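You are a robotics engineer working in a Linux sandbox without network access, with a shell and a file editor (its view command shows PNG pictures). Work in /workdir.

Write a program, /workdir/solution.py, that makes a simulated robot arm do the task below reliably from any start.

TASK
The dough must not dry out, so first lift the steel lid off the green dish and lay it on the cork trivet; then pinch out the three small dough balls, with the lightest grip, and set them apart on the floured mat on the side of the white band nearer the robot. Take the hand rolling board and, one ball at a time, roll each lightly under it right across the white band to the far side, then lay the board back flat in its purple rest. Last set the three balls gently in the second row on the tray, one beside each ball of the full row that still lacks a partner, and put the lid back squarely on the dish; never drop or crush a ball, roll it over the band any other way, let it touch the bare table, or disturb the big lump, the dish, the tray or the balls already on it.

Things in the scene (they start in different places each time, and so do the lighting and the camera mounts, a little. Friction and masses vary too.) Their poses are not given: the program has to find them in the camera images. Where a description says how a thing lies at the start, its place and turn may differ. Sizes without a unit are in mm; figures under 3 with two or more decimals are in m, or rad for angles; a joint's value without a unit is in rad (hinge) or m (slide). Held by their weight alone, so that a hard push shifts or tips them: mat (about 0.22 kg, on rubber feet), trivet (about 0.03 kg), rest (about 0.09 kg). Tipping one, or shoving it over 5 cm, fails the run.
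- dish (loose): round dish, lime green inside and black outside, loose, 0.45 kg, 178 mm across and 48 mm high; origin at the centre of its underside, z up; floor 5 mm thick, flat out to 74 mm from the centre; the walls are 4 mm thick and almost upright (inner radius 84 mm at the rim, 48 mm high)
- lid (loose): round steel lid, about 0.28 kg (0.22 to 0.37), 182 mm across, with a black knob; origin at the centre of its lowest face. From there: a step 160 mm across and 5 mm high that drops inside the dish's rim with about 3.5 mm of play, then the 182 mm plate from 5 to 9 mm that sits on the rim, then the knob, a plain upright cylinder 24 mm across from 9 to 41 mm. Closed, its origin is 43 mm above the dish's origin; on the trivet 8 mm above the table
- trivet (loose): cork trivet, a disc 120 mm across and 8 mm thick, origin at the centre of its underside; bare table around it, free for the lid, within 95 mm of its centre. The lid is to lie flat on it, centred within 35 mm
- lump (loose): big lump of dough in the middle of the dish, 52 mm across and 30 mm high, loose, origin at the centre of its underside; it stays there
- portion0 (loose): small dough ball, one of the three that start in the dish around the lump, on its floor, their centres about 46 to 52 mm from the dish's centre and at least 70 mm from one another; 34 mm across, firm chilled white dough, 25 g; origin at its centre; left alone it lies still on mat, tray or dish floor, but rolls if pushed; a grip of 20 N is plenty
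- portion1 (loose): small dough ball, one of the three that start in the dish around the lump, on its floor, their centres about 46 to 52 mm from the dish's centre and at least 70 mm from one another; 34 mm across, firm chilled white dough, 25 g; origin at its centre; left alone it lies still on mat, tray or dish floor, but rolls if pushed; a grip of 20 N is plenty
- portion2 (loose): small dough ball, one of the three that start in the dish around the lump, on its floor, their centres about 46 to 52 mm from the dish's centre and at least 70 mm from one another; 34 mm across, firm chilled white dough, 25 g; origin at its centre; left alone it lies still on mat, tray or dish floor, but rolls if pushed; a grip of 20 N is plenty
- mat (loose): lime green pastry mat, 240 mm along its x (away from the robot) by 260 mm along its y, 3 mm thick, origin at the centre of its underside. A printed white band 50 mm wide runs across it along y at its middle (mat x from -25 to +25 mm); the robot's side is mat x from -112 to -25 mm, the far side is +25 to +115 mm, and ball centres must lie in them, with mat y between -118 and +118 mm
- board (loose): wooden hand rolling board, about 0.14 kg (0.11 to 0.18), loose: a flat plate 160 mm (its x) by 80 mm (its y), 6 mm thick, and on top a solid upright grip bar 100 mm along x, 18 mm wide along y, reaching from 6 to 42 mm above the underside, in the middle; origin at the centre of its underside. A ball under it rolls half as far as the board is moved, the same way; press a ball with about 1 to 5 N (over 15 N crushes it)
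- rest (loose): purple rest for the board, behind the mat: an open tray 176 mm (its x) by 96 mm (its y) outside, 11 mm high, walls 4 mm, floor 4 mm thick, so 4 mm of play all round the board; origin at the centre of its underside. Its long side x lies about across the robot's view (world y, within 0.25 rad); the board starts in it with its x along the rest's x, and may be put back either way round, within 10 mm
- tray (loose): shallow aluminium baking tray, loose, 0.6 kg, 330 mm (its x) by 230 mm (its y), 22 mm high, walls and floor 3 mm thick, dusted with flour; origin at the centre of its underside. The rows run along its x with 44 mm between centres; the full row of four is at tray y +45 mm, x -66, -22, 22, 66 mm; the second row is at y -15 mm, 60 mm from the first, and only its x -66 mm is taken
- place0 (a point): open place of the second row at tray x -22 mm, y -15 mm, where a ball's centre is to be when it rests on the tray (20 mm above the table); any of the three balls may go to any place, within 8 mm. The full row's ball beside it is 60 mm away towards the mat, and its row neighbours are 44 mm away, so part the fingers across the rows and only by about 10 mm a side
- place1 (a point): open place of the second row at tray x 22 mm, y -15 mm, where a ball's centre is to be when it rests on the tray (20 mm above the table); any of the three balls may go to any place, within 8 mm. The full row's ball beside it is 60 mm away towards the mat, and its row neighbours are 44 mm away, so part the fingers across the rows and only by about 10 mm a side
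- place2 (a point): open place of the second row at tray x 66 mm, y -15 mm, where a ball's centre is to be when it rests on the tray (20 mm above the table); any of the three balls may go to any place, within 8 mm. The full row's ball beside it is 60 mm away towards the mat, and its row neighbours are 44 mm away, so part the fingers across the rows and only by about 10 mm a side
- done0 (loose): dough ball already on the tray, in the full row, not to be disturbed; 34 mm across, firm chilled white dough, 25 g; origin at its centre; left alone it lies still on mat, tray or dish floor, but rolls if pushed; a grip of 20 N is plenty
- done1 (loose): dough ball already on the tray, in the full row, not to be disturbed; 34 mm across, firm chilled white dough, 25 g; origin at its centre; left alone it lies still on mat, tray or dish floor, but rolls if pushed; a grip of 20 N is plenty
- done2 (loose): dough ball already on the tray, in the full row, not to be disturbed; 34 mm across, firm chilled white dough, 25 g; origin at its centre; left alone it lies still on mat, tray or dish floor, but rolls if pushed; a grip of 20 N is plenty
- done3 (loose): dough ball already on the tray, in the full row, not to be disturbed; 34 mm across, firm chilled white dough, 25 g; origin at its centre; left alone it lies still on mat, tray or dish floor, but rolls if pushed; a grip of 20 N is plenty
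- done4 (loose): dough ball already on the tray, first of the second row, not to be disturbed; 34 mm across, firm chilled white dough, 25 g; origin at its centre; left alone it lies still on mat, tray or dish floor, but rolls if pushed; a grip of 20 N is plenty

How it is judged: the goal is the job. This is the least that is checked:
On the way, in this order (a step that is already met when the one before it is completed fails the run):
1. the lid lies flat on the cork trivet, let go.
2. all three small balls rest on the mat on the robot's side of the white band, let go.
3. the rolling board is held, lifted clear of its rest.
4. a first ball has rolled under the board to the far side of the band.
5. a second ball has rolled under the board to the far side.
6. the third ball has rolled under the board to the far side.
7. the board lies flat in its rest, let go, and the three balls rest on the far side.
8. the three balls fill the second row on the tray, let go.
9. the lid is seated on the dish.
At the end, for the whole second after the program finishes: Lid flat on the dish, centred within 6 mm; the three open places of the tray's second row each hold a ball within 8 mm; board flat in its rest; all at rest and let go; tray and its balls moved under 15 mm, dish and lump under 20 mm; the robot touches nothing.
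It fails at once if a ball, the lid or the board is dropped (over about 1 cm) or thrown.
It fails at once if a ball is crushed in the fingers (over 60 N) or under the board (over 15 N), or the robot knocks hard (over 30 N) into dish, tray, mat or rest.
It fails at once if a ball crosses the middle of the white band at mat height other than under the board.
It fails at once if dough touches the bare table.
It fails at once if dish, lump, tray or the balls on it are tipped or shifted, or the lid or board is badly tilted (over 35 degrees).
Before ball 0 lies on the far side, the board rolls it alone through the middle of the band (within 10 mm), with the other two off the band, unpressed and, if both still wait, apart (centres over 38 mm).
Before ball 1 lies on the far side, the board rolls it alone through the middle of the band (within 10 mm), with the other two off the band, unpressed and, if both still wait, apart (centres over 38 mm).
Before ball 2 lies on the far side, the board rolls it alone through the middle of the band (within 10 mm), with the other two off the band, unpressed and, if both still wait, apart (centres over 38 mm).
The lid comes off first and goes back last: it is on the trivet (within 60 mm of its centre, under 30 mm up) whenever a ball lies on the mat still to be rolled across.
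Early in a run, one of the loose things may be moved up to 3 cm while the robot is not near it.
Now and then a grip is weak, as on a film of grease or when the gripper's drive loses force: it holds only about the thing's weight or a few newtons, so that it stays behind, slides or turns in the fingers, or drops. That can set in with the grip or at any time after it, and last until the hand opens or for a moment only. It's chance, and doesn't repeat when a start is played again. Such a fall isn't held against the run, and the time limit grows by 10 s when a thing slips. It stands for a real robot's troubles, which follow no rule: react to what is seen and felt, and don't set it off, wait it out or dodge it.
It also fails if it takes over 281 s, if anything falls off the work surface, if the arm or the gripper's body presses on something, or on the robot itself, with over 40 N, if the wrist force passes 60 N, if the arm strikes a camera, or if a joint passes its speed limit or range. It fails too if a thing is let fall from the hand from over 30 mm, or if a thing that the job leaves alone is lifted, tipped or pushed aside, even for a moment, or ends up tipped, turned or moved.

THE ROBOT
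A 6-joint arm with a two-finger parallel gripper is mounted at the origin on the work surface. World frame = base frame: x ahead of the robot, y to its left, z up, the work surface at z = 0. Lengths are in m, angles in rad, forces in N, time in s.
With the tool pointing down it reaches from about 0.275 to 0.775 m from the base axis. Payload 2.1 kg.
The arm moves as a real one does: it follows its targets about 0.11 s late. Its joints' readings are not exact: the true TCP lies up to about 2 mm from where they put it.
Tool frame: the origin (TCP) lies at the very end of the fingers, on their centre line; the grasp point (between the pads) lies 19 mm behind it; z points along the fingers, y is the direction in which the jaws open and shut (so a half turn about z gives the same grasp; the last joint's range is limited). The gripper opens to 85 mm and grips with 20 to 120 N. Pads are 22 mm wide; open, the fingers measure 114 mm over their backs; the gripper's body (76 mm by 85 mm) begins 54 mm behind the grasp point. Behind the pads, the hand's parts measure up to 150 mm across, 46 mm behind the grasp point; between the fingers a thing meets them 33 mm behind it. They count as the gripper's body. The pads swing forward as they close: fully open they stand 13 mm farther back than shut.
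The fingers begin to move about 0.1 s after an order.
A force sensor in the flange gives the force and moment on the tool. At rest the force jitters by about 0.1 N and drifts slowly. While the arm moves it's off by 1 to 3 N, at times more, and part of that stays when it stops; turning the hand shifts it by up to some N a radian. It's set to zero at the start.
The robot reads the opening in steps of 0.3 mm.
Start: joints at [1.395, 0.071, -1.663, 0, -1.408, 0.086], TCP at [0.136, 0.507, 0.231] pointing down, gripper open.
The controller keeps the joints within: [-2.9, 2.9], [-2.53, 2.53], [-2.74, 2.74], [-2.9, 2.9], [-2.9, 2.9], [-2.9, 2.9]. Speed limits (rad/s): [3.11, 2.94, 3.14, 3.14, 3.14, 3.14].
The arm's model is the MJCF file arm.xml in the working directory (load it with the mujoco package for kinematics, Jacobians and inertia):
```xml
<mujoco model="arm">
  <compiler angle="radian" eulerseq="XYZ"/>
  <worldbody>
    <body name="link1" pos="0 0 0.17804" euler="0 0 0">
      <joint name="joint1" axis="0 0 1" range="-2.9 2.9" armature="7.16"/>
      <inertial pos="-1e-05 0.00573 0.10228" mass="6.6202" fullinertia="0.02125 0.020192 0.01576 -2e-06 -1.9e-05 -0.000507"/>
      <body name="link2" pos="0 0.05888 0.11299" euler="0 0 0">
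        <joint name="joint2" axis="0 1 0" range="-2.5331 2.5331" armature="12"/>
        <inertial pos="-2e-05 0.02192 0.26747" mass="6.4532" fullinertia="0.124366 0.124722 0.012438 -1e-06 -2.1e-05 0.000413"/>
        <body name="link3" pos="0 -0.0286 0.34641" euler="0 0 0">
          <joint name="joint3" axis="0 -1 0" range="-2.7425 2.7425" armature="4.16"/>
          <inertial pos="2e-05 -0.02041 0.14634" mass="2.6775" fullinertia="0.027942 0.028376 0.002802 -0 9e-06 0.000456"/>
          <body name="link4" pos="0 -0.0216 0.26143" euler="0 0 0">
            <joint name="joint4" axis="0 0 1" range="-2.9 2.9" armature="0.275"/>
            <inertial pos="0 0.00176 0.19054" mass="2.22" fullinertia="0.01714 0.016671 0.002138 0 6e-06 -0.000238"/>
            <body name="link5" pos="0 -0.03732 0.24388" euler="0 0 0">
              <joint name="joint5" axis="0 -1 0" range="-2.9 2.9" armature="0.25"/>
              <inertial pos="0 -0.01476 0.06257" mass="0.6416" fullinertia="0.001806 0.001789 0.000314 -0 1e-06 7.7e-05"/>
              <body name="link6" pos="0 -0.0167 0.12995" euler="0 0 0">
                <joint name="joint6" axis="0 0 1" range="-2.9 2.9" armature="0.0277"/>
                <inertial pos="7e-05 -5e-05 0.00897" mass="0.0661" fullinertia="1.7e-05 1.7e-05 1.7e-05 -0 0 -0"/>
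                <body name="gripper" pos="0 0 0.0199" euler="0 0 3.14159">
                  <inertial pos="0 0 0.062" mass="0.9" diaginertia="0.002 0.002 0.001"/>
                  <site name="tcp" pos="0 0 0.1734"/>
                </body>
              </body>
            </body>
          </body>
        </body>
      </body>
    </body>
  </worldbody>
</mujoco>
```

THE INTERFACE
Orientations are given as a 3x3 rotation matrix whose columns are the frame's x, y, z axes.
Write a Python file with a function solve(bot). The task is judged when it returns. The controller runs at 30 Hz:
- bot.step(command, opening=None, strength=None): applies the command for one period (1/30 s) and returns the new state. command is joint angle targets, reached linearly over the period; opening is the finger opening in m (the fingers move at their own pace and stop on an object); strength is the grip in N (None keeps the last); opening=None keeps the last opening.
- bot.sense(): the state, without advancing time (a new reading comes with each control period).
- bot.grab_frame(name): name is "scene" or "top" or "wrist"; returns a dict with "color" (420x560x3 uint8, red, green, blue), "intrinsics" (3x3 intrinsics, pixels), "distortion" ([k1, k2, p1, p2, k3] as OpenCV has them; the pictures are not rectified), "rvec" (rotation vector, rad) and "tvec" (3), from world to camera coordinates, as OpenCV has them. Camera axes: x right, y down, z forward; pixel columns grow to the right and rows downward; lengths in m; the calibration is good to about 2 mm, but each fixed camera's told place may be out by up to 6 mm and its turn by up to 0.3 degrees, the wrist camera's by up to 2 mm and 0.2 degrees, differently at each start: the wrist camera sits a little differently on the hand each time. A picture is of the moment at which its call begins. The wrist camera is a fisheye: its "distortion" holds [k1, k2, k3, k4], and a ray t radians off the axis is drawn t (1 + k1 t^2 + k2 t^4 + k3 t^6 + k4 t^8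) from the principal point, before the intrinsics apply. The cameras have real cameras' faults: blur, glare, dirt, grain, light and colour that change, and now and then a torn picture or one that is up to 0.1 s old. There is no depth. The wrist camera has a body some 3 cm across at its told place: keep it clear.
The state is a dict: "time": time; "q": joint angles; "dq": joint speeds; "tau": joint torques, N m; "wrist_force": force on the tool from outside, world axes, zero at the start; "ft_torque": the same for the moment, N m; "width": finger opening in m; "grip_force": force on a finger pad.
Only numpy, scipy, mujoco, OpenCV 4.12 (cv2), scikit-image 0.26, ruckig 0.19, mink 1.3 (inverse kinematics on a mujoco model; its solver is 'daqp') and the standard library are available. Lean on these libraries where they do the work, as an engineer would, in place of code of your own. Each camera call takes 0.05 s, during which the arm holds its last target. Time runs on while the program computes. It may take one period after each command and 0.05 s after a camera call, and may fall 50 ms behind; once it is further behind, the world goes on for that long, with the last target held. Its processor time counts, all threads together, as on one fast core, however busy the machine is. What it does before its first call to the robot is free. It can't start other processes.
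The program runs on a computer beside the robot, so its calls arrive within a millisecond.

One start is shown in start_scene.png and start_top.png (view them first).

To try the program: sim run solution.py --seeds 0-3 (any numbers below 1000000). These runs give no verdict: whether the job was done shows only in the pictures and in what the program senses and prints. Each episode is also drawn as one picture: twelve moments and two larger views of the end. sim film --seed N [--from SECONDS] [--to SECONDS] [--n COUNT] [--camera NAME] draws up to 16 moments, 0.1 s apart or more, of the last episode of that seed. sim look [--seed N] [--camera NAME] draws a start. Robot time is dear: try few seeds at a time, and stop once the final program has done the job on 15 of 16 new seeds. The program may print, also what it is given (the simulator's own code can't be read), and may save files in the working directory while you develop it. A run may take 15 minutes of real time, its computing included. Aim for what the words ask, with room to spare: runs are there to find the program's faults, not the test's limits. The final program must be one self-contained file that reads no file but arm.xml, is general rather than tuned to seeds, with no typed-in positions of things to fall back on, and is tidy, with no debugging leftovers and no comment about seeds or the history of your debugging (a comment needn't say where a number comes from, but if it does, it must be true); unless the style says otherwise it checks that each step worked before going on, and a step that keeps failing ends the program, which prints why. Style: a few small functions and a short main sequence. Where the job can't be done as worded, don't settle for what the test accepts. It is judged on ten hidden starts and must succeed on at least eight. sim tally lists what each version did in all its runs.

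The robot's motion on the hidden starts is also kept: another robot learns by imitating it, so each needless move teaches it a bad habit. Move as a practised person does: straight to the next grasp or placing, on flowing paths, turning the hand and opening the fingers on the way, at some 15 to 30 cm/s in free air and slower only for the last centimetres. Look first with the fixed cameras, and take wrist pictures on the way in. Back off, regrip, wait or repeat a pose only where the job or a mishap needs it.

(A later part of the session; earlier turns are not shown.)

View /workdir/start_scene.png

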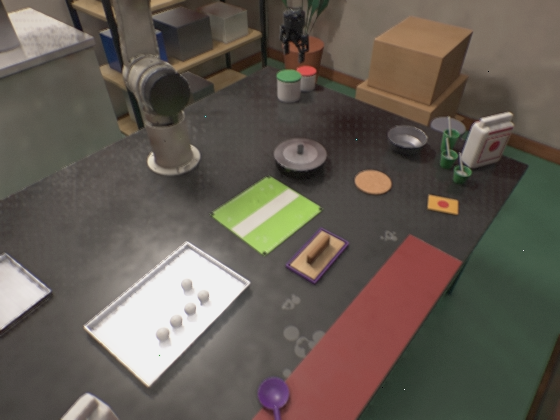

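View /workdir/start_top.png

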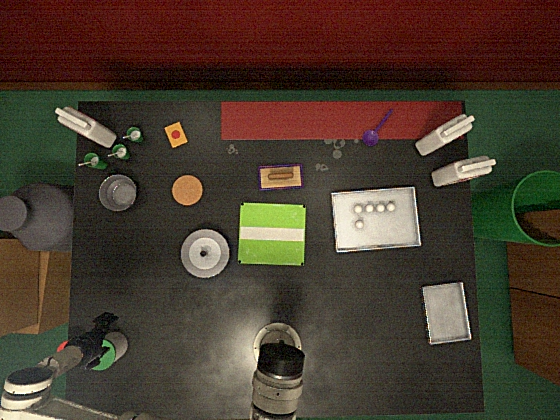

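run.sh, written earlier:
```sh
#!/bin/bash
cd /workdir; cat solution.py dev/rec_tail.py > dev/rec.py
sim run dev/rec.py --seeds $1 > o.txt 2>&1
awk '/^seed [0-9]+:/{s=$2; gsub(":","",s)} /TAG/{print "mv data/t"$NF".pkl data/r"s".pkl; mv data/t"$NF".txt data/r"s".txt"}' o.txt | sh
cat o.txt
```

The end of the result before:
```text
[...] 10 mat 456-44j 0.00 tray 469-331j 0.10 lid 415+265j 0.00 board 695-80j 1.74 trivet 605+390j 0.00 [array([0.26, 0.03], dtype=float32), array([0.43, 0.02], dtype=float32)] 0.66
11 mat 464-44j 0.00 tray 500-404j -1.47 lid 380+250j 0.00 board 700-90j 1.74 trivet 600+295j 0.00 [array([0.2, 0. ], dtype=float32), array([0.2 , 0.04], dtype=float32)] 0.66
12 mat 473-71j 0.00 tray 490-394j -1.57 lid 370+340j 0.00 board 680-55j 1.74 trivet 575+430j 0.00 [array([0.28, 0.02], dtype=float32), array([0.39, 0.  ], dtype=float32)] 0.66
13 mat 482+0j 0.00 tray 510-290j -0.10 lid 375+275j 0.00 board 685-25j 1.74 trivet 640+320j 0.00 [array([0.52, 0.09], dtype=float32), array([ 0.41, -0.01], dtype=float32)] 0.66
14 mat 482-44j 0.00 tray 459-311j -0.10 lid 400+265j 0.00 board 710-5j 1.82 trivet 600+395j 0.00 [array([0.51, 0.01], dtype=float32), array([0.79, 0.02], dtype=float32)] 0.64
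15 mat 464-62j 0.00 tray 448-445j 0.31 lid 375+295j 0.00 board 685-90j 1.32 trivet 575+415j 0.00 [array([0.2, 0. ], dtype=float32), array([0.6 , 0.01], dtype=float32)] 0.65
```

```bash
cd /workdir; python - <<'E'
s=open('solution.py').read()
a=s.index('        halves, votes = np.array'); b=s.index('    def find_balls')
s=s[:a]+'''        ways = [self.tray.pose._replace(yaw=self.tray.pose.yaw + half) for half in (0, np.pi)]
        self.tray.put(max(ways, key=lambda way: sum(search(ROWS, [view], way, 0.021, 0, 0.003)[1] for view in views)))

'''+s[b:]
open('solution.py','w').write(s)
t=open('dev/t5.py').read().replace("votes=[match(ROWS,v,p,.006,p.yaw+np.array([0,np.pi]),.003)[0].max((1,2)).round(2) for v in V for p in [refine(TRAY,v,T.tray.pose,.015)[0]]]","p=T.tray.pose; votes=[[round(float(search(ROWS,[v],p._replace(yaw=p.yaw+h),.021,0,.003)[1]),2) for h in (0,np.pi)] for v in V]").replace("for t in T.things","for t in T.things[1:2]")
open('dev/t5.py','w').write(t)
E
OMP_NUM_THREADS=1 python dev/t5.py; time dev/run.sh 8-11
```

```text
0 tray 469-362j -1.36 [[0.3, 0.02], [0.39, 0.06]] 0.58
1 tray 490-352j -0.10 [[0.35, 0.06], [0.56, 0.2]] 0.54
2 tray 459-404j 0.21 [[0.87, 0.11], [0.67, 0.06]] 0.65
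3 tray 562-362j 0.73 [[0.65, 0.26], [0.43, 0.13]] 0.65
4 tray 490-321j 0.10 [[0.29, 0.07], [0.28, 0.11]] 0.51
5 tray 469-362j 0.00 [[0.56, 0.08], [0.46, 0.14]] 0.53
6 tray 531-290j 0.00 [[0.37, 0.06], [0.41, 0.06]] 0.67
7 tray 479-321j 0.10 [[0.41, 0.16], [0.44, 0.1]] 0.67
8 tray 521-280j 0.94 [[0.44, 0.08], [0.46, 0.19]] 0.66
9 tray 521-342j 0.94 [[0.01, 0.01], [0.39, 0.17]] 0.66
10 tray 469-331j 0.10 [[0.24, 0.03], [0.45, 0.12]] 0.66
11 tray 500-404j -1.47 [[0.2, 0.06], [0.64, 0.07]] 0.62
12 tray 490-394j -1.57 [[0.38, 0.16], [0.32, 0.08]] 0.49
13 tray 510-290j -0.10 [[0.51, 0.1], [0.38, 0.15]] 0.47
14 tray 459-311j -0.10 [[0.47, 0.07], [0.74, 0.05]] 0.47
15 tray 448-445j 0.31 [[0.19, 0.03], [0.56, 0.07]] 0.49
seed 8: ran (74.22 s, 0.3 s of it while the program computed)
  peaks (forces smoothed over 0.04 s; joint_speed as a share of its limit): {'wrist_N': 18.0, 'joint_speed': 0.53}
  printed:
    Done.
    TAG 29487
seed 9: ran (88.18 s, 0.33 s of it while the program computed)
  peaks (forces smoothed over 0.04 s; joint_speed as a share of its limit): {'wrist_N': 15.66, 'joint_speed': 0.68}
  printed:
    roll_balls: a ball has yet to cross the band [t=38.5]
    Done.
    TAG 69584
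seed 10: ran (73.94 s, 0.42 s of it while the program computed)
  peaks (forces smoothed over 0.04 s; joint_speed as a share of its limit): {'wrist_N': 7.17, 'joint_speed': 0.59}
  printed:
    Done.
    TAG 10957
seed 11: ran (77.89 s, 0.31 s of it while the program computed)
  peaks (forces smoothed over 0.04 s; joint_speed as a share of its limit): {'wrist_N': 13.22, 'joint_speed': 0.61}
  printed:
    Done.
    TAG 83127
seed 8 drawn, picture: /workdir/pics/film_22_8.png
seed 9 drawn, picture: /workdir/pics/film_22_9.png
seed 10 drawn, picture: /workdir/pics/film_22_10.png
seed 11 drawn, picture: /workdir/pics/film_22_11.png
4 run

real	2m46.535s
user	0m0.057s
sys	0m0.028s
```

```bash
cd /workdir; cat data/r9.txt; for s in 8 10 11; do echo; grep -E "TOUCH|CONFIRM|NONE|search" data/r$s.txt; done; python dev/plot.py 9 20-50
```

View /workdir/pics/film_22_9.png

View /workdir/p.png

```text
    0.12 search 429+44j yaw 0.00 z 0.000 score 0.85
    0.12 search 521-342j yaw 0.94 z 0.000 score 0.97
    0.12 search 385+310j yaw 0.00 z 0.043 score 0.88
    0.12 search 640+10j yaw 1.57 z 0.004 score 0.89
    0.12 search 590+415j yaw 0.00 z 0.000 score 0.79
    1.28 spot trivet  572.5  427.8 yaw  0.000 off 21.7 dz  -0.0 q 1.00 d 0.31 hyaw 1.31  
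    1.28 spot lid     383.9  306.0 yaw  0.000 off  4.1 dz  -0.0 q 0.89 d 0.23 hyaw 1.31  
    1.70 spot trivet  574.5  427.7 yaw  0.000 off 20.0 dz  -0.0 q 1.00 d 0.21 hyaw 1.31  
    1.70 spot lid     385.3  306.2 yaw -0.000 off  3.8 dz  -0.0 q 0.92 d 0.13 hyaw 1.31  
    2.92 GRASP lid w 23.0 yaw 1.31
    2.95 spot trivet  576.2  427.7 yaw  0.000 off  1.6 dz  -0.0 q 0.98 d 0.16 hyaw 1.31  
    3.60 spot lid     419.9  327.8 yaw  0.001 off  0.9 dz  -0.6 q 0.69 d 0.08 hyaw 1.31 free 
    3.60 spot lid     420.0  328.0 yaw  0.001 off  0.8 dz  -0.0 q 0.67 d 0.08 hyaw 1.31  
    3.60 spot trivet  576.9  429.0 yaw  0.000 off  1.5 dz   0.0 q 1.00 d 0.12 hyaw 1.31  
    3.98 spot lid     507.2  384.3 yaw -0.000 off  0.6 dz  -0.5 q 0.61 d 0.08 hyaw 1.31 free 
    3.98 spot lid     507.3  384.6 yaw -0.000 off  0.4 dz  -0.0 q 0.63 d 0.08 hyaw 1.31  
    3.98 spot trivet  576.4  430.4 yaw  0.000 off  1.4 dz  -0.0 q 0.50 d 0.04 hyaw 1.31  
    5.67 TOUCH lid gap -0.5 offset -0.6-0.5j -14.0
    5.87 spot lid     576.6  430.4 yaw  0.000 off  0.2 dz  -0.0 q 0.68 d 0.08 hyaw 1.31  
    5.87 CONFIRM lid 0.2
    6.03 search 361+351j yaw -0.00 z 0.022 score 0.67
    6.03 search 337+288j yaw -0.00 z 0.022 score 0.54
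    6.03 search 439+303j yaw -0.00 z 0.022 score 0.53
    6.68 spot dish    387.2  309.0 yaw  0.000 off  3.4 dz  -0.0 q 0.44 d 0.26 hyaw 1.44  
    6.68 spot ball    352.4  277.7 yaw -0.000 off 18.4 dz  -0.0 q 0.41 d 0.30 hyaw 1.44  NONE
    6.68 spot ball    447.1  292.9 yaw  0.000 off 12.9 dz  -0.0 q 0.43 d 0.23 hyaw 1.44  NONE
    6.68 spot ball    359.5  347.1 yaw  0.000 off  4.5 dz  -0.0 q 0.47 d 0.25 hyaw 1.44  
    7.07 spot dish    386.1  308.1 yaw  0.000 off  1.4 dz  -0.0 q 0.66 d 0.17 hyaw 1.81  
    7.07 spot ball    345.4  297.2 yaw  0.000 off 12.1 dz  -0.0 q 0.46 d 0.20 hyaw 1.81  
    7.07 spot ball    433.9  302.9 yaw  0.000 off  5.4 dz  -0.0 q 0.84 d 0.16 hyaw 1.81  
    7.07 spot ball    360.6  346.5 yaw -0.000 off  4.7 dz  -0.0 q 0.93 d 0.15 hyaw 1.81  
    8.28 GRASP ball w 32.4 yaw 2.09
    9.18 spot mat     444.9   92.0 yaw -0.080 off 50.2 dz   0.0 q 0.06 d 0.32 hyaw 2.10  NONE
    9.60 spot mat     428.6   39.7 yaw  0.043 off  4.8 dz   0.0 q 0.27 d 0.25 hyaw 2.10  NONE
    9.78 spot mat     429.3   38.5 yaw  0.041 off  6.0 dz   0.0 q 0.41 d 0.22 hyaw 2.09  
   10.00 spot mat     429.9   37.6 yaw  0.038 off  7.0 dz   0.0 q 0.48 d 0.19 hyaw 2.09  
   11.52 TOUCH ball gap 0.5 offset 0.0+0.0j 11.0
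   11.72 spot ball    376.8  109.3 yaw -0.000 off  2.1 dz  -0.0 q 1.00 d 0.08 hyaw 2.09  
   11.72 CONFIRM ball 2.1
   12.87 spot dish    388.7  307.1 yaw  0.000 off  2.7 dz   0.0 q 1.00 d 0.05 hyaw 1.40  
   12.87 spot ball    437.1  301.5 yaw  0.000 off  2.8 dz  -0.0 q 0.72 d 0.06 hyaw 1.40  
   12.87 spot ball    361.2  267.5 yaw -0.000 off 31.6 dz  -0.0 q 0.75 d 0.03 hyaw 1.40  
   13.28 spot dish    387.1  305.9 yaw  0.000 off  2.0 dz  -0.0 q 1.00 d 0.03 hyaw 0.78  
   13.28 spot ball    435.4  300.7 yaw  0.000 off  1.9 dz  -0.0 q 0.87 d 0.02 hyaw 0.78  
   13.28 spot ball    360.2  266.0 yaw  0.000 off 31.8 dz  -0.0 q 0.73 d 0.06 hyaw 0.78  
   15.17 GRASP ball w 32.4 yaw 0.99
   16.10 spot mat     428.8   37.9 yaw  0.040 off  1.2 dz  -0.0 q 0.67 d 0.25 hyaw 1.00  
   16.48 spot mat     430.3   36.8 yaw  0.038 off  1.9 dz  -0.0 q 0.78 d 0.14 hyaw 0.99  
   17.93 TOUCH ball gap 0.5 offset 0.0+0.0j 11.0
   18.13 spot ball    378.4   34.1 yaw  0.000 off  0.7 dz  -0.0 q 0.79 d 0.08 hyaw 0.99  
   18.13 CONFIRM ball 0.7
   19.08 spot dish    389.5  308.0 yaw  0.000 off  3.2 dz   0.0 q 0.97 d 0.18 hyaw 0.68  
   19.08 spot ball    438.4  303.0 yaw -0.000 off  3.7 dz  -0.0 q 0.61 d 0.16 hyaw 0.68  
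   19.50 spot dish    387.1  305.7 yaw  0.000 off  3.4 dz   0.0 q 0.84 d 0.14 hyaw 0.21  
   19.50 spot ball    448.1  283.4 yaw -0.000 off 21.9 dz  -0.0 q 0.63 d 0.08 hyaw 0.21  
   19.68 spot dish    386.8  305.7 yaw  0.000 off  0.3 dz  -0.0 q 0.51 d 0.14 hyaw 0.03  
   19.68 spot ball    434.4  300.6 yaw -0.000 off  4.7 dz  -0.0 q 0.62 d 0.09 hyaw 0.03  
   19.90 spot dish    385.9  305.8 yaw  0.000 off  0.9 dz  -0.0 q 0.54 d 0.13 hyaw -0.05  
   19.90 spot ball    433.5  300.9 yaw -0.000 off  5.3 dz  -0.0 q 0.82 d 0.09 hyaw -0.05  
   21.18 GRASP ball w 32.4 yaw -0.10
   22.52 spot mat     429.0   35.9 yaw  0.039 off  1.5 dz   0.0 q 0.83 d 0.11 hyaw -0.10  
   22.90 spot mat     430.5   36.5 yaw  0.038 off  1.6 dz   0.0 q 0.74 d 0.05 hyaw -0.10  
   24.35 TOUCH ball gap 0.5 offset 0.0+0.0j 11.0
   24.55 spot ball    381.3  -41.0 yaw -0.000 off  0.6 dz  -0.0 q 0.75 d 0.08 hyaw -0.10  
   24.55 CONFIRM ball 0.6
   25.53 spot rest    637.0    4.3 yaw  1.540 off  6.4 dz   0.0 q 0.98 d 0.14 hyaw -0.56  
   25.53 spot board   637.7    5.1 yaw  1.528 off  5.4 dz  -0.0 q 1.00 d 0.15 hyaw -0.56  
   25.92 spot rest    635.1    6.5 yaw  1.550 off  6.0 dz   0.0 q 0.88 d 0.11 hyaw -1.12  
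   25.92 spot board   635.9    7.2 yaw  1.534 off  4.9 dz  -0.0 q 0.92 d 0.11 hyaw -1.12  
   27.20 GRASP board w 16.9 yaw -1.61
   28.23 spot board   509.5   48.5 yaw  2.194 off  1.7 dz  -2.9 q 0.53 d 0.08 hyaw -0.94 free 
   28.23 spot board   509.7   47.5 yaw  2.196 off  1.2 dz  -0.0 q 0.52 d 0.08 hyaw -0.94  
   28.23 spot mat     430.1   37.7 yaw  0.032 off  1.2 dz   0.0 q 0.60 d 0.13 hyaw -0.94  
   28.65 spot board   398.4   85.1 yaw  2.782 off  1.5 dz  -3.0 q 0.62 d 0.08 hyaw -0.36 free 
   28.65 spot board   399.1   84.5 yaw  2.782 off  0.6 dz  -0.0 q 0.60 d 0.08 hyaw -0.36  
   28.65 spot mat     429.2   37.0 yaw  0.043 off  1.2 dz   0.0 q 0.71 d 0.04 hyaw -0.36  
   29.80 TOUCH board gap 0.8 offset -1.2-1.0j -11.0
   33.40 spot board   514.7  110.6 yaw  3.182 off 11.0 dz  -7.4 q 0.59 d 0.08 hyaw 0.04 free 
   33.40 spot mat     430.6   37.9 yaw  0.039 off  1.7 dz  -0.0 q 0.47 d 0.18 hyaw 0.04  
   33.82 spot board   396.2   61.2 yaw  3.181 off 11.3 dz   3.6 q 0.55 d 0.08 hyaw 0.04 free 
   33.82 spot board   395.4   61.6 yaw  3.180 off 11.9 dz   0.0 q 0.58 d 0.09 hyaw 0.04  
   33.82 spot mat     429.8   36.9 yaw  0.040 off  1.3 dz   0.0 q 0.63 d 0.05 hyaw 0.04  
   34.87 spot board   438.5   22.3 yaw  2.587 off  0.7 dz   3.3 q 0.55 d 0.09 hyaw -0.56 free 
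   34.87 spot board   438.0   23.0 yaw  2.586 off  0.6 dz   0.0 q 0.55 d 0.09 hyaw -0.56  
   34.87 spot mat     430.8   37.5 yaw  0.038 off  1.2 dz   0.0 q 0.53 d 0.10 hyaw -0.56  
   35.28 spot board   556.5   11.9 yaw  1.964 off  2.0 dz   1.4 q 0.51 d 0.08 hyaw -1.17 free 
   35.28 spot board   555.8   12.4 yaw  1.966 off  1.1 dz   0.0 q 0.52 d 0.08 hyaw -1.17  
   35.28 spot mat     428.8   38.7 yaw  0.046 off  2.3 dz   0.0 q 0.55 d 0.18 hyaw -1.17  
   38.17 TOUCH board gap -7.2 offset -1.8-0.2j -18.4
   38.37 spot board   634.0    5.4 yaw  1.552 off  1.6 dz  -0.0 q 0.60 d 0.08 hyaw -1.59  
   38.37 spot ball    491.5  132.9 yaw  0.000 off 23.6 dz  -0.0 q 0.29 d 0.24 hyaw -1.59  NONE
   38.45 spot ball    466.9  122.2 yaw  0.000 off 14.0 dz  -0.0 q 0.46 d 0.94 hyaw -1.59  
   38.45 spot ball    376.6   37.8 yaw -0.000 off  4.1 dz   0.0 q 0.68 d 0.27 hyaw -1.59  
   38.45 spot ball    380.1  -37.5 yaw -0.000 off  3.7 dz   0.0 q 0.69 d 0.24 hyaw -1.59  
   38.45 CONFIRM board 1.6
roll_balls: a ball has yet to cross the band [t=38.5]
   39.40 spot rest    634.7    7.4 yaw  1.548 off  1.0 dz  -0.0 q 0.91 d 0.09 hyaw -1.59  
   39.40 spot board   634.1    5.8 yaw  1.553 off  0.4 dz  -0.0 q 0.92 d 0.08 hyaw -1.59  
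   39.62 spot rest    634.8    7.6 yaw  1.546 off  0.1 dz  -0.0 q 0.91 d 0.08 hyaw -1.59  
   39.62 spot board   634.1    5.7 yaw  1.554 off  0.1 dz  -0.0 q 0.92 d 0.08 hyaw -1.59  
   40.77 GRASP board w 16.9 yaw -1.59
   41.73 spot board   521.4   16.3 yaw  2.147 off  0.7 dz  -2.9 q 0.53 d 0.08 hyaw -0.99 free 
   41.73 spot board   521.5   15.5 yaw  2.146 off  1.0 dz  -0.0 q 0.51 d 0.08 hyaw -0.99  
   41.73 spot mat     430.6   37.7 yaw  0.035 off  2.0 dz   0.0 q 0.51 d 0.16 hyaw -0.99  
   42.15 spot board   403.5   28.9 yaw  2.751 off  1.6 dz  -2.6 q 0.62 d 0.08 hyaw -0.39 free 
   42.15 spot board   404.2   28.0 yaw  2.756 off  0.6 dz  -0.0 q 0.62 d 0.08 hyaw -0.39  
   42.15 spot mat     430.0   37.0 yaw  0.041 off  0.9 dz   0.0 q 0.62 d 0.07 hyaw -0.39  
   43.30 TOUCH board gap 0.7 offset -0.1-1.2j -11.0
   47.03 spot board   504.5   32.8 yaw  3.178 off  0.7 dz  -3.3 q 0.59 d 0.08 hyaw 0.04 free 
   47.03 spot board   505.3   32.4 yaw  3.178 off  0.5 dz  -0.0 q 0.58 d 0.08 hyaw 0.04  
   47.03 spot mat     430.8   38.0 yaw  0.040 off  1.2 dz   0.0 q 0.40 d 0.16 hyaw 0.04  
   47.45 spot board   399.4   -9.9 yaw  3.181 off  1.1 dz  -3.2 q 0.57 d 0.08 hyaw 0.04 free 
   47.45 spot board   400.2  -10.2 yaw  3.181 off  0.2 dz  -0.0 q 0.60 d 0.08 hyaw 0.04  
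   47.45 spot mat     430.4   36.7 yaw  0.035 off  1.4 dz   0.0 q 0.65 d 0.08 hyaw 0.04  
   48.63 TOUCH board gap 0.6 offset 0.2-0.9j -11.0
   52.67 spot board   572.4  -17.6 yaw  2.589 off  0.5 dz  -2.8 q 0.62 d 0.08 hyaw -0.55 free 
   52.67 spot board   572.8  -18.3 yaw  2.590 off  0.3 dz  -0.0 q 0.62 d 0.08 hyaw -0.55  
   52.67 spot mat     429.5   36.6 yaw  0.051 off  0.9 dz   0.0 q 0.28 d 0.23 hyaw -0.55  NONE
   53.08 spot board   603.7   -4.8 yaw  2.070 off  6.1 dz  -2.8 q 0.61 d 0.08 hyaw -1.17 free 
   53.08 spot board   603.7   -5.5 yaw  2.070 off  6.3 dz  -0.0 q 0.63 d 0.08 hyaw -1.17  
   53.08 spot mat     429.2   38.1 yaw  0.048 off  1.9 dz   0.0 q 0.51 d 0.23 hyaw -1.17  
   54.03 TOUCH board gap 6.7 offset 0.3-7.3j -11.0
   54.43 spot board   640.8    7.2 yaw  1.449 off  6.4 dz  -2.7 q 0.58 d 0.08 hyaw -1.69 free 
   54.43 spot board   640.6    6.6 yaw  1.448 off  6.2 dz  -0.0 q 0.62 d 0.08 hyaw -1.69  
   56.15 TOUCH board gap 0.0 offset 0.4-1.1j -11.0
   56.35 spot board   632.8    7.3 yaw  1.548 off  0.1 dz  -0.0 q 0.60 d 0.08 hyaw -1.59  
   56.35 spot ball    487.7   93.2 yaw -0.000 off 22.6 dz  -0.0 q 0.37 d 0.21 hyaw -1.59  NONE
   56.43 spot ball    465.6  123.0 yaw  0.000 off 15.5 dz  -0.0 q 0.54 d 0.94 hyaw -1.59  
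   56.43 spot ball    493.6   26.4 yaw -0.000 off 19.6 dz   0.0 q 0.33 d 0.16 hyaw -1.59  NONE
   56.52 spot ball    476.8   45.5 yaw -0.000 off  6.0 dz  -0.0 q 0.71 d 0.88 hyaw -1.59  
   56.52 spot ball    484.8  -35.0 yaw -0.000 off  1.1 dz  -0.0 q 0.73 d 0.14 hyaw -1.59  
   56.52 CONFIRM board 2.0
   56.90 spot dish    389.8  305.2 yaw  0.000 off  4.0 dz   0.0 q 0.70 d 0.44 hyaw -1.61  
   56.90 spot ball    484.7  -34.8 yaw -0.000 off  0.2 dz  -0.0 q 0.51 d 0.13 hyaw -1.61  
   57.28 spot dish    389.2  308.5 yaw  0.000 off  3.4 dz   0.0 q 0.57 d 0.42 hyaw -1.87  
   57.28 spot ball    484.4  -34.9 yaw -0.000 off  0.3 dz  -0.0 q 0.91 d 0.07 hyaw -1.87  
   58.43 GRASP ball w 32.4 yaw -2.20
   59.60 spot tray    519.4 -349.9 yaw  0.931 off  8.2 dz   0.0 q 0.69 d 0.14 hyaw -2.20  
   59.98 spot tray    519.2 -350.6 yaw  0.925 off  9.0 dz   0.0 q 0.67 d 0.07 hyaw -2.20  
   61.73 TOUCH ball gap -0.6 offset 0.0+0.0j 11.0
   61.93 spot ball    516.8 -377.2 yaw -0.017 off  1.2 dz  -0.0 q 0.92 d 0.08 hyaw -2.22  
   61.93 CONFIRM ball 1.2
   63.42 spot dish    391.0  306.3 yaw  0.000 off  2.8 dz   0.0 q 0.92 d 0.52 hyaw -2.22  
   63.42 spot ball    503.9   56.8 yaw -0.000 off 26.5 dz   0.0 q 0.23 d 0.27 hyaw -2.22  NONE
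   63.83 spot dish    390.7  307.7 yaw  0.000 off  1.4 dz   0.0 q 0.64 d 0.40 hyaw -2.22  
   63.83 spot ball    483.9   39.6 yaw -0.000 off  3.2 dz   0.0 q 0.55 d 0.14 hyaw -2.22  
   64.98 GRASP ball w 32.4 yaw -2.22
   66.32 spot tray    518.8 -349.9 yaw  0.929 off  0.8 dz   0.0 q 0.78 d 0.16 hyaw -2.22  
   66.73 spot tray    518.5 -351.0 yaw  0.927 off  1.1 dz   0.0 q 0.68 d 0.06 hyaw -2.21  
   68.42 TOUCH ball gap -0.6 offset 0.0+0.0j 11.0
   68.62 spot ball    542.2 -343.0 yaw  0.002 off  1.6 dz  -0.0 q 0.85 d 0.08 hyaw -2.21  
   68.62 CONFIRM ball 1.6
   70.73 spot dish    391.5  307.0 yaw  0.000 off  1.0 dz   0.0 q 0.70 d 0.41 hyaw -0.09  
   70.73 spot ball    489.1   91.9 yaw -0.000 off 24.4 dz  -0.0 q 0.57 d 0.17 hyaw -0.09  
   71.12 spot dish    389.1  307.7 yaw  0.000 off  2.5 dz   0.0 q 0.97 d 0.30 hyaw 0.47  
   71.12 spot ball    477.8  113.6 yaw -0.000 off  0.1 dz  -0.0 q 0.58 d 0.10 hyaw 0.47  
   71.33 spot dish    388.1  307.5 yaw  0.000 off  1.0 dz  -0.0 q 1.00 d 0.24 hyaw 0.76  
   71.33 spot ball    477.2  113.6 yaw  0.000 off  0.7 dz  -0.0 q 0.67 d 0.08 hyaw 0.76  
   72.38 GRASP ball w 32.4 yaw 0.93
   73.88 spot tray    518.6 -348.4 yaw  0.915 off  2.6 dz   0.0 q 0.52 d 0.30 hyaw 0.93  
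   74.30 spot tray    519.8 -349.4 yaw  0.918 off  1.5 dz   0.0 q 0.47 d 0.20 hyaw 0.92  
   76.02 TOUCH ball gap -0.7 offset 0.0+0.0j 11.0
   76.22 spot ball    579.7 -306.1 yaw -0.010 off  7.9 dz   0.0 q 0.36 d 0.08 hyaw 0.92  NONE
   76.30 spot ball    578.4 -310.1 yaw -0.010 off  7.8 dz  -0.0 q 0.78 d 0.56 hyaw 0.92  
   76.30 CONFIRM ball 0.0
   78.85 spot dish    387.6  307.6 yaw  0.000 off  0.5 dz   0.0 q 0.69 d 0.25 hyaw 0.92  
   78.85 spot lid     578.1  434.1 yaw  0.000 off  4.0 dz   0.0 q 1.00 d 0.15 hyaw 0.92  
   79.23 spot dish    387.2  307.1 yaw  0.000 off  0.6 dz  -0.0 q 0.30 d 0.27 hyaw 0.92  
   79.23 spot lid     577.4  432.0 yaw  0.000 off  1.8 dz   0.0 q 0.98 d 0.07 hyaw 0.92  
   80.45 GRASP lid w 23.0 yaw 0.92
   81.35 spot lid     546.3  409.6 yaw -0.001 off  2.3 dz  -1.2 q 0.68 d 0.08 hyaw 0.92 free 
   81.35 spot lid     546.8  410.0 yaw -0.001 off  1.7 dz  -0.0 q 0.67 d 0.08 hyaw 0.92  
   81.35 spot dish    400.6  310.4 yaw  0.000 off 13.8 dz   0.0 q 0.06 d 0.26 hyaw 0.92  NONE
   81.73 spot lid     475.3  363.4 yaw -0.001 off 17.4 dz  -1.4 q 0.64 d 0.08 hyaw 0.92 free 
   81.73 spot lid     475.7  363.8 yaw -0.001 off 17.9 dz  -0.0 q 0.65 d 0.08 hyaw 0.92  
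   81.73 spot dish    416.5  301.3 yaw  0.000 off 29.8 dz  -0.0 q 0.06 d 0.17 hyaw 0.92  NONE
   82.58 TOUCH lid gap 5.6 offset 15.2-6.7j -14.0
   82.98 spot lid     371.9  295.6 yaw -0.000 off 18.8 dz  -1.2 q 0.67 d 0.09 hyaw 0.92 free 
   82.98 spot lid     372.2  295.9 yaw -0.000 off 18.3 dz  -0.0 q 0.67 d 0.08 hyaw 0.92  
   84.17 TOUCH lid gap 4.0 offset -2.0-0.5j -14.0
   84.57 spot lid     389.0  305.7 yaw  0.000 off  0.4 dz  -1.2 q 0.67 d 0.09 hyaw 0.92 free 
   84.57 spot lid     389.4  306.1 yaw  0.000 off  0.2 dz  -0.0 q 0.68 d 0.08 hyaw 0.92  
   85.75 TOUCH lid gap 0.8 offset -1.8-0.5j -14.0
   85.95 spot lid     387.4  306.6 yaw -0.000 off  0.4 dz  -0.0 q 0.65 d 0.08 hyaw 0.92  
   85.95 CONFIRM lid 0.6
Done.
    0.12 search 464+98j yaw 0.00 z 0.000 score 0.93
    0.12 search 521-280j yaw 0.94 z 0.000 score 0.97
    0.12 search 410+335j yaw 0.00 z 0.043 score 0.94
    0.12 search 700+100j yaw 1.40 z 0.004 score 0.93
    0.12 search 585+380j yaw 0.00 z 0.000 score 0.93
    5.68 TOUCH lid gap -0.5 offset 0.6+0.9j -14.0
    5.88 CONFIRM lid 0.2
    6.05 search 383+297j yaw 0.00 z 0.022 score 0.82
    6.05 search 392+384j yaw 0.00 z 0.022 score 0.82
    6.05 search 458+336j yaw 0.00 z 0.022 score 0.75
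    6.70 spot ball    380.3  322.7 yaw  0.000 off 26.1 dz   0.0 q 0.33 d 0.25 hyaw 1.28  NONE
   11.50 TOUCH ball gap 0.3 offset 0.0+0.0j 11.0
   11.70 CONFIRM ball 0.9
   15.15 spot mat     451.8   81.0 yaw  0.004 off 23.0 dz   0.0 q 0.09 d 0.31 hyaw 1.94  NONE
   16.98 TOUCH ball gap 0.7 offset 0.0+0.0j 11.0
   17.18 CONFIRM ball 2.0
   22.67 TOUCH ball gap 0.7 offset 0.0+0.0j 11.0
   22.87 CONFIRM ball 1.0
   28.48 TOUCH board gap 0.1 offset 1.2-0.0j -11.0
   33.88 TOUCH board gap 0.2 offset 0.8+0.2j -11.0
   39.22 TOUCH board gap 0.3 offset 0.8+0.1j -11.0
   44.28 TOUCH board gap 7.0 offset 1.2+0.5j -11.0
   45.90 TOUCH board gap 1.0 offset 1.1+0.5j -11.0
   46.10 spot ball    521.3  111.6 yaw  0.000 off 18.9 dz   0.0 q 0.30 d 0.22 hyaw 1.40  NONE
   46.18 spot ball    500.2   18.5 yaw -0.367 off 11.4 dz   0.0 q 0.19 d 0.28 hyaw 1.40  NONE
   46.27 CONFIRM board 3.6
   46.82 spot ball    522.4   34.7 yaw -0.367 off 17.5 dz   0.0 q 0.35 d 0.24 hyaw 1.35  NONE
   52.02 TOUCH ball gap -0.6 offset 0.0+0.0j 11.0
   52.22 CONFIRM ball 0.9
   58.53 TOUCH ball gap -0.4 offset 0.0+0.0j 11.0
   58.73 CONFIRM ball 0.6
   63.35 spot tray    531.7 -287.0 yaw  0.806 off 19.3 dz  -0.0 q 0.21 d 0.31 hyaw 0.89  NONE
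   65.38 TOUCH ball gap -0.5 offset 0.0+0.0j 11.0
   65.58 CONFIRM ball 0.6
   70.23 spot dish    406.1  345.0 yaw  0.000 off  0.7 dz  -0.0 q 0.19 d 0.26 hyaw 0.89  NONE
   70.62 spot dish    405.1  343.7 yaw  0.000 off  1.1 dz  -0.0 q 0.14 d 0.16 hyaw 0.90  NONE
   71.83 TOUCH lid gap 0.6 offset -1.5+0.6j -14.0
   72.03 CONFIRM lid 0.4

    0.12 search 456-44j yaw 0.00 z 0.000 score 0.89
    0.12 search 469-331j yaw 0.10 z 0.000 score 0.97
    0.12 search 415+265j yaw 0.00 z 0.043 score 0.97
    0.12 search 695-80j yaw 1.74 z 0.004 score 0.93
    0.12 search 605+385j yaw 0.00 z 0.000 score 0.89
    5.92 TOUCH lid gap -0.4 offset -0.5+1.6j -14.0
    6.12 CONFIRM lid 0.1
    6.29 search 394+316j yaw 0.00 z 0.022 score 0.85
    6.29 search 382+226j yaw 0.00 z 0.022 score 0.70
    6.29 search 460+262j yaw 0.00 z 0.022 score 0.61
    6.91 spot ball    489.8  273.8 yaw -0.000 off 31.8 dz  -0.0 q 0.36 d 0.21 hyaw 1.39  NONE
    7.29 spot ball    375.1  218.7 yaw -0.000 off 10.4 dz   0.0 q 0.40 d 0.23 hyaw 1.66  NONE
    9.86 spot mat     437.1  -29.9 yaw -0.032 off 23.5 dz   0.0 q 0.13 d 0.34 hyaw 1.94  NONE
   12.11 TOUCH ball gap 0.4 offset 0.0+0.0j 11.0
   12.31 CONFIRM ball 1.6
   17.66 TOUCH ball gap 0.5 offset 0.0+0.0j 11.0
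   17.86 CONFIRM ball 1.6
   23.77 TOUCH ball gap 0.6 offset 0.0+0.0j 11.0
   23.98 CONFIRM ball 1.3
   29.43 TOUCH board gap 1.1 offset -0.2+0.8j -11.0
   34.69 TOUCH board gap 1.0 offset -0.1+1.0j -11.0
   39.92 TOUCH board gap 1.1 offset 0.0+1.0j -11.0
   43.76 spot mat     442.7  -31.8 yaw -0.025 off  2.2 dz   0.0 q 0.23 d 0.24 hyaw -0.39  NONE
   45.56 TOUCH board gap 0.3 offset 0.5+0.7j -11.0
   45.76 CONFIRM board 0.4
   46.74 spot dish    395.5  277.3 yaw  0.000 off 21.4 dz  -0.0 q 0.00 d 0.52 hyaw -0.94  NONE
   47.16 spot ball    480.0  -95.3 yaw -0.000 off 28.6 dz   0.0 q 0.28 d 0.16 hyaw -0.32  NONE
   51.86 TOUCH ball gap -0.6 offset 0.0+0.0j 11.0
   52.06 CONFIRM ball 1.0
   57.98 TOUCH ball gap -0.6 offset 0.0+0.0j 11.0
   58.17 CONFIRM ball 1.4
   64.49 TOUCH ball gap -0.6 offset 0.0+0.0j 11.0
   64.69 CONFIRM ball 1.2
   67.28 spot dish    404.6  249.6 yaw  0.000 off 16.5 dz   0.0 q 0.13 d 0.27 hyaw 0.06  NONE
   67.66 spot dish    410.2  272.9 yaw  0.000 off 12.4 dz  -0.0 q 0.13 d 0.27 hyaw 0.06  NONE
   69.78 spot dish    413.5  268.1 yaw  0.000 off  6.6 dz  -0.0 q 0.22 d 0.27 hyaw 0.06  NONE
   70.19 spot dish    413.1  266.4 yaw  0.000 off  5.2 dz  -0.0 q 0.19 d 0.14 hyaw 0.06  NONE
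   71.51 TOUCH lid gap 0.8 offset -1.0+1.1j -14.0
   71.71 CONFIRM lid 0.7

    0.12 search 464-44j yaw 0.00 z 0.000 score 0.49
    0.12 search 500-404j yaw -1.47 z 0.000 score 0.79
    0.12 search 385+250j yaw 0.00 z 0.043 score 0.80
    0.12 search 700-85j yaw 1.74 z 0.004 score 0.66
    0.12 search 600+295j yaw 0.00 z 0.000 score 0.89
    7.83 TOUCH lid gap -10.9 offset 0.4-1.5j -24.4
    8.03 CONFIRM lid 1.2
    8.19 search 331+244j yaw -0.00 z 0.022 score 0.83
    8.19 search 397+295j yaw -0.00 z 0.022 score 0.68
    8.19 search 409+211j yaw -0.00 z 0.022 score 0.61
   13.69 TOUCH ball gap 0.4 offset 0.0+0.0j 11.0
   13.89 CONFIRM ball 0.7
   19.57 TOUCH ball gap 0.5 offset 0.0+0.0j 11.0
   19.77 CONFIRM ball 0.9
   25.49 TOUCH ball gap 0.5 offset 0.0+0.0j 11.0
   25.69 CONFIRM ball 0.8
   31.11 TOUCH board gap 0.6 offset 1.1-0.8j -11.0
   36.38 TOUCH board gap 0.8 offset 1.6-1.1j -11.0
   40.01 spot board   542.5  -53.9 yaw -0.133 off  5.6 dz  -2.5 q 0.25 d 0.08 hyaw -0.06 free NONE
   41.54 TOUCH board gap 0.8 offset 1.8-1.5j -11.0
   46.81 TOUCH board gap 7.0 offset 1.9-0.8j -11.0
   48.49 TOUCH board gap 0.5 offset 2.3-1.1j -11.0
   48.69 spot ball    535.5   28.4 yaw -0.000 off 14.0 dz  -0.0 q 0.42 d 0.17 hyaw 1.73  NONE
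   48.77 spot ball    522.9 -113.9 yaw  0.000 off 11.3 dz   0.0 q 0.37 d 0.21 hyaw 1.73  NONE
   48.86 CONFIRM board 1.6
   49.34 spot ball    535.3 -109.4 yaw -0.000 off 24.2 dz   0.0 q 0.34 d 0.19 hyaw 1.73  NONE
   51.81 spot tray    502.4 -399.6 yaw -1.518 off  4.9 dz   0.0 q 0.29 d 0.29 hyaw 1.68  NONE
   54.41 TOUCH ball gap -0.6 offset 0.0+0.0j 11.0
   54.61 CONFIRM ball 0.8
   55.79 spot dish    406.0  294.0 yaw  0.000 off 43.4 dz  -0.0 q 0.08 d 0.47 hyaw 1.63  NONE
   58.69 spot tray    539.4 -398.4 yaw -1.517 off 34.2 dz   0.0 q 0.27 d 0.25 hyaw 1.63  NONE
   61.09 TOUCH ball gap -0.6 offset 0.0+0.0j 11.0
   61.29 CONFIRM ball 0.9
   62.91 spot dish    397.8  252.6 yaw  0.000 off  1.6 dz  -0.0 q 0.15 d 0.36 hyaw 1.63  NONE
   68.36 TOUCH ball gap -0.6 offset 0.0+0.0j 11.0
   68.56 CONFIRM ball 1.1
   75.51 TOUCH lid gap -0.4 offset -1.5-0.1j -15.1
   75.71 CONFIRM lid 0.3
```

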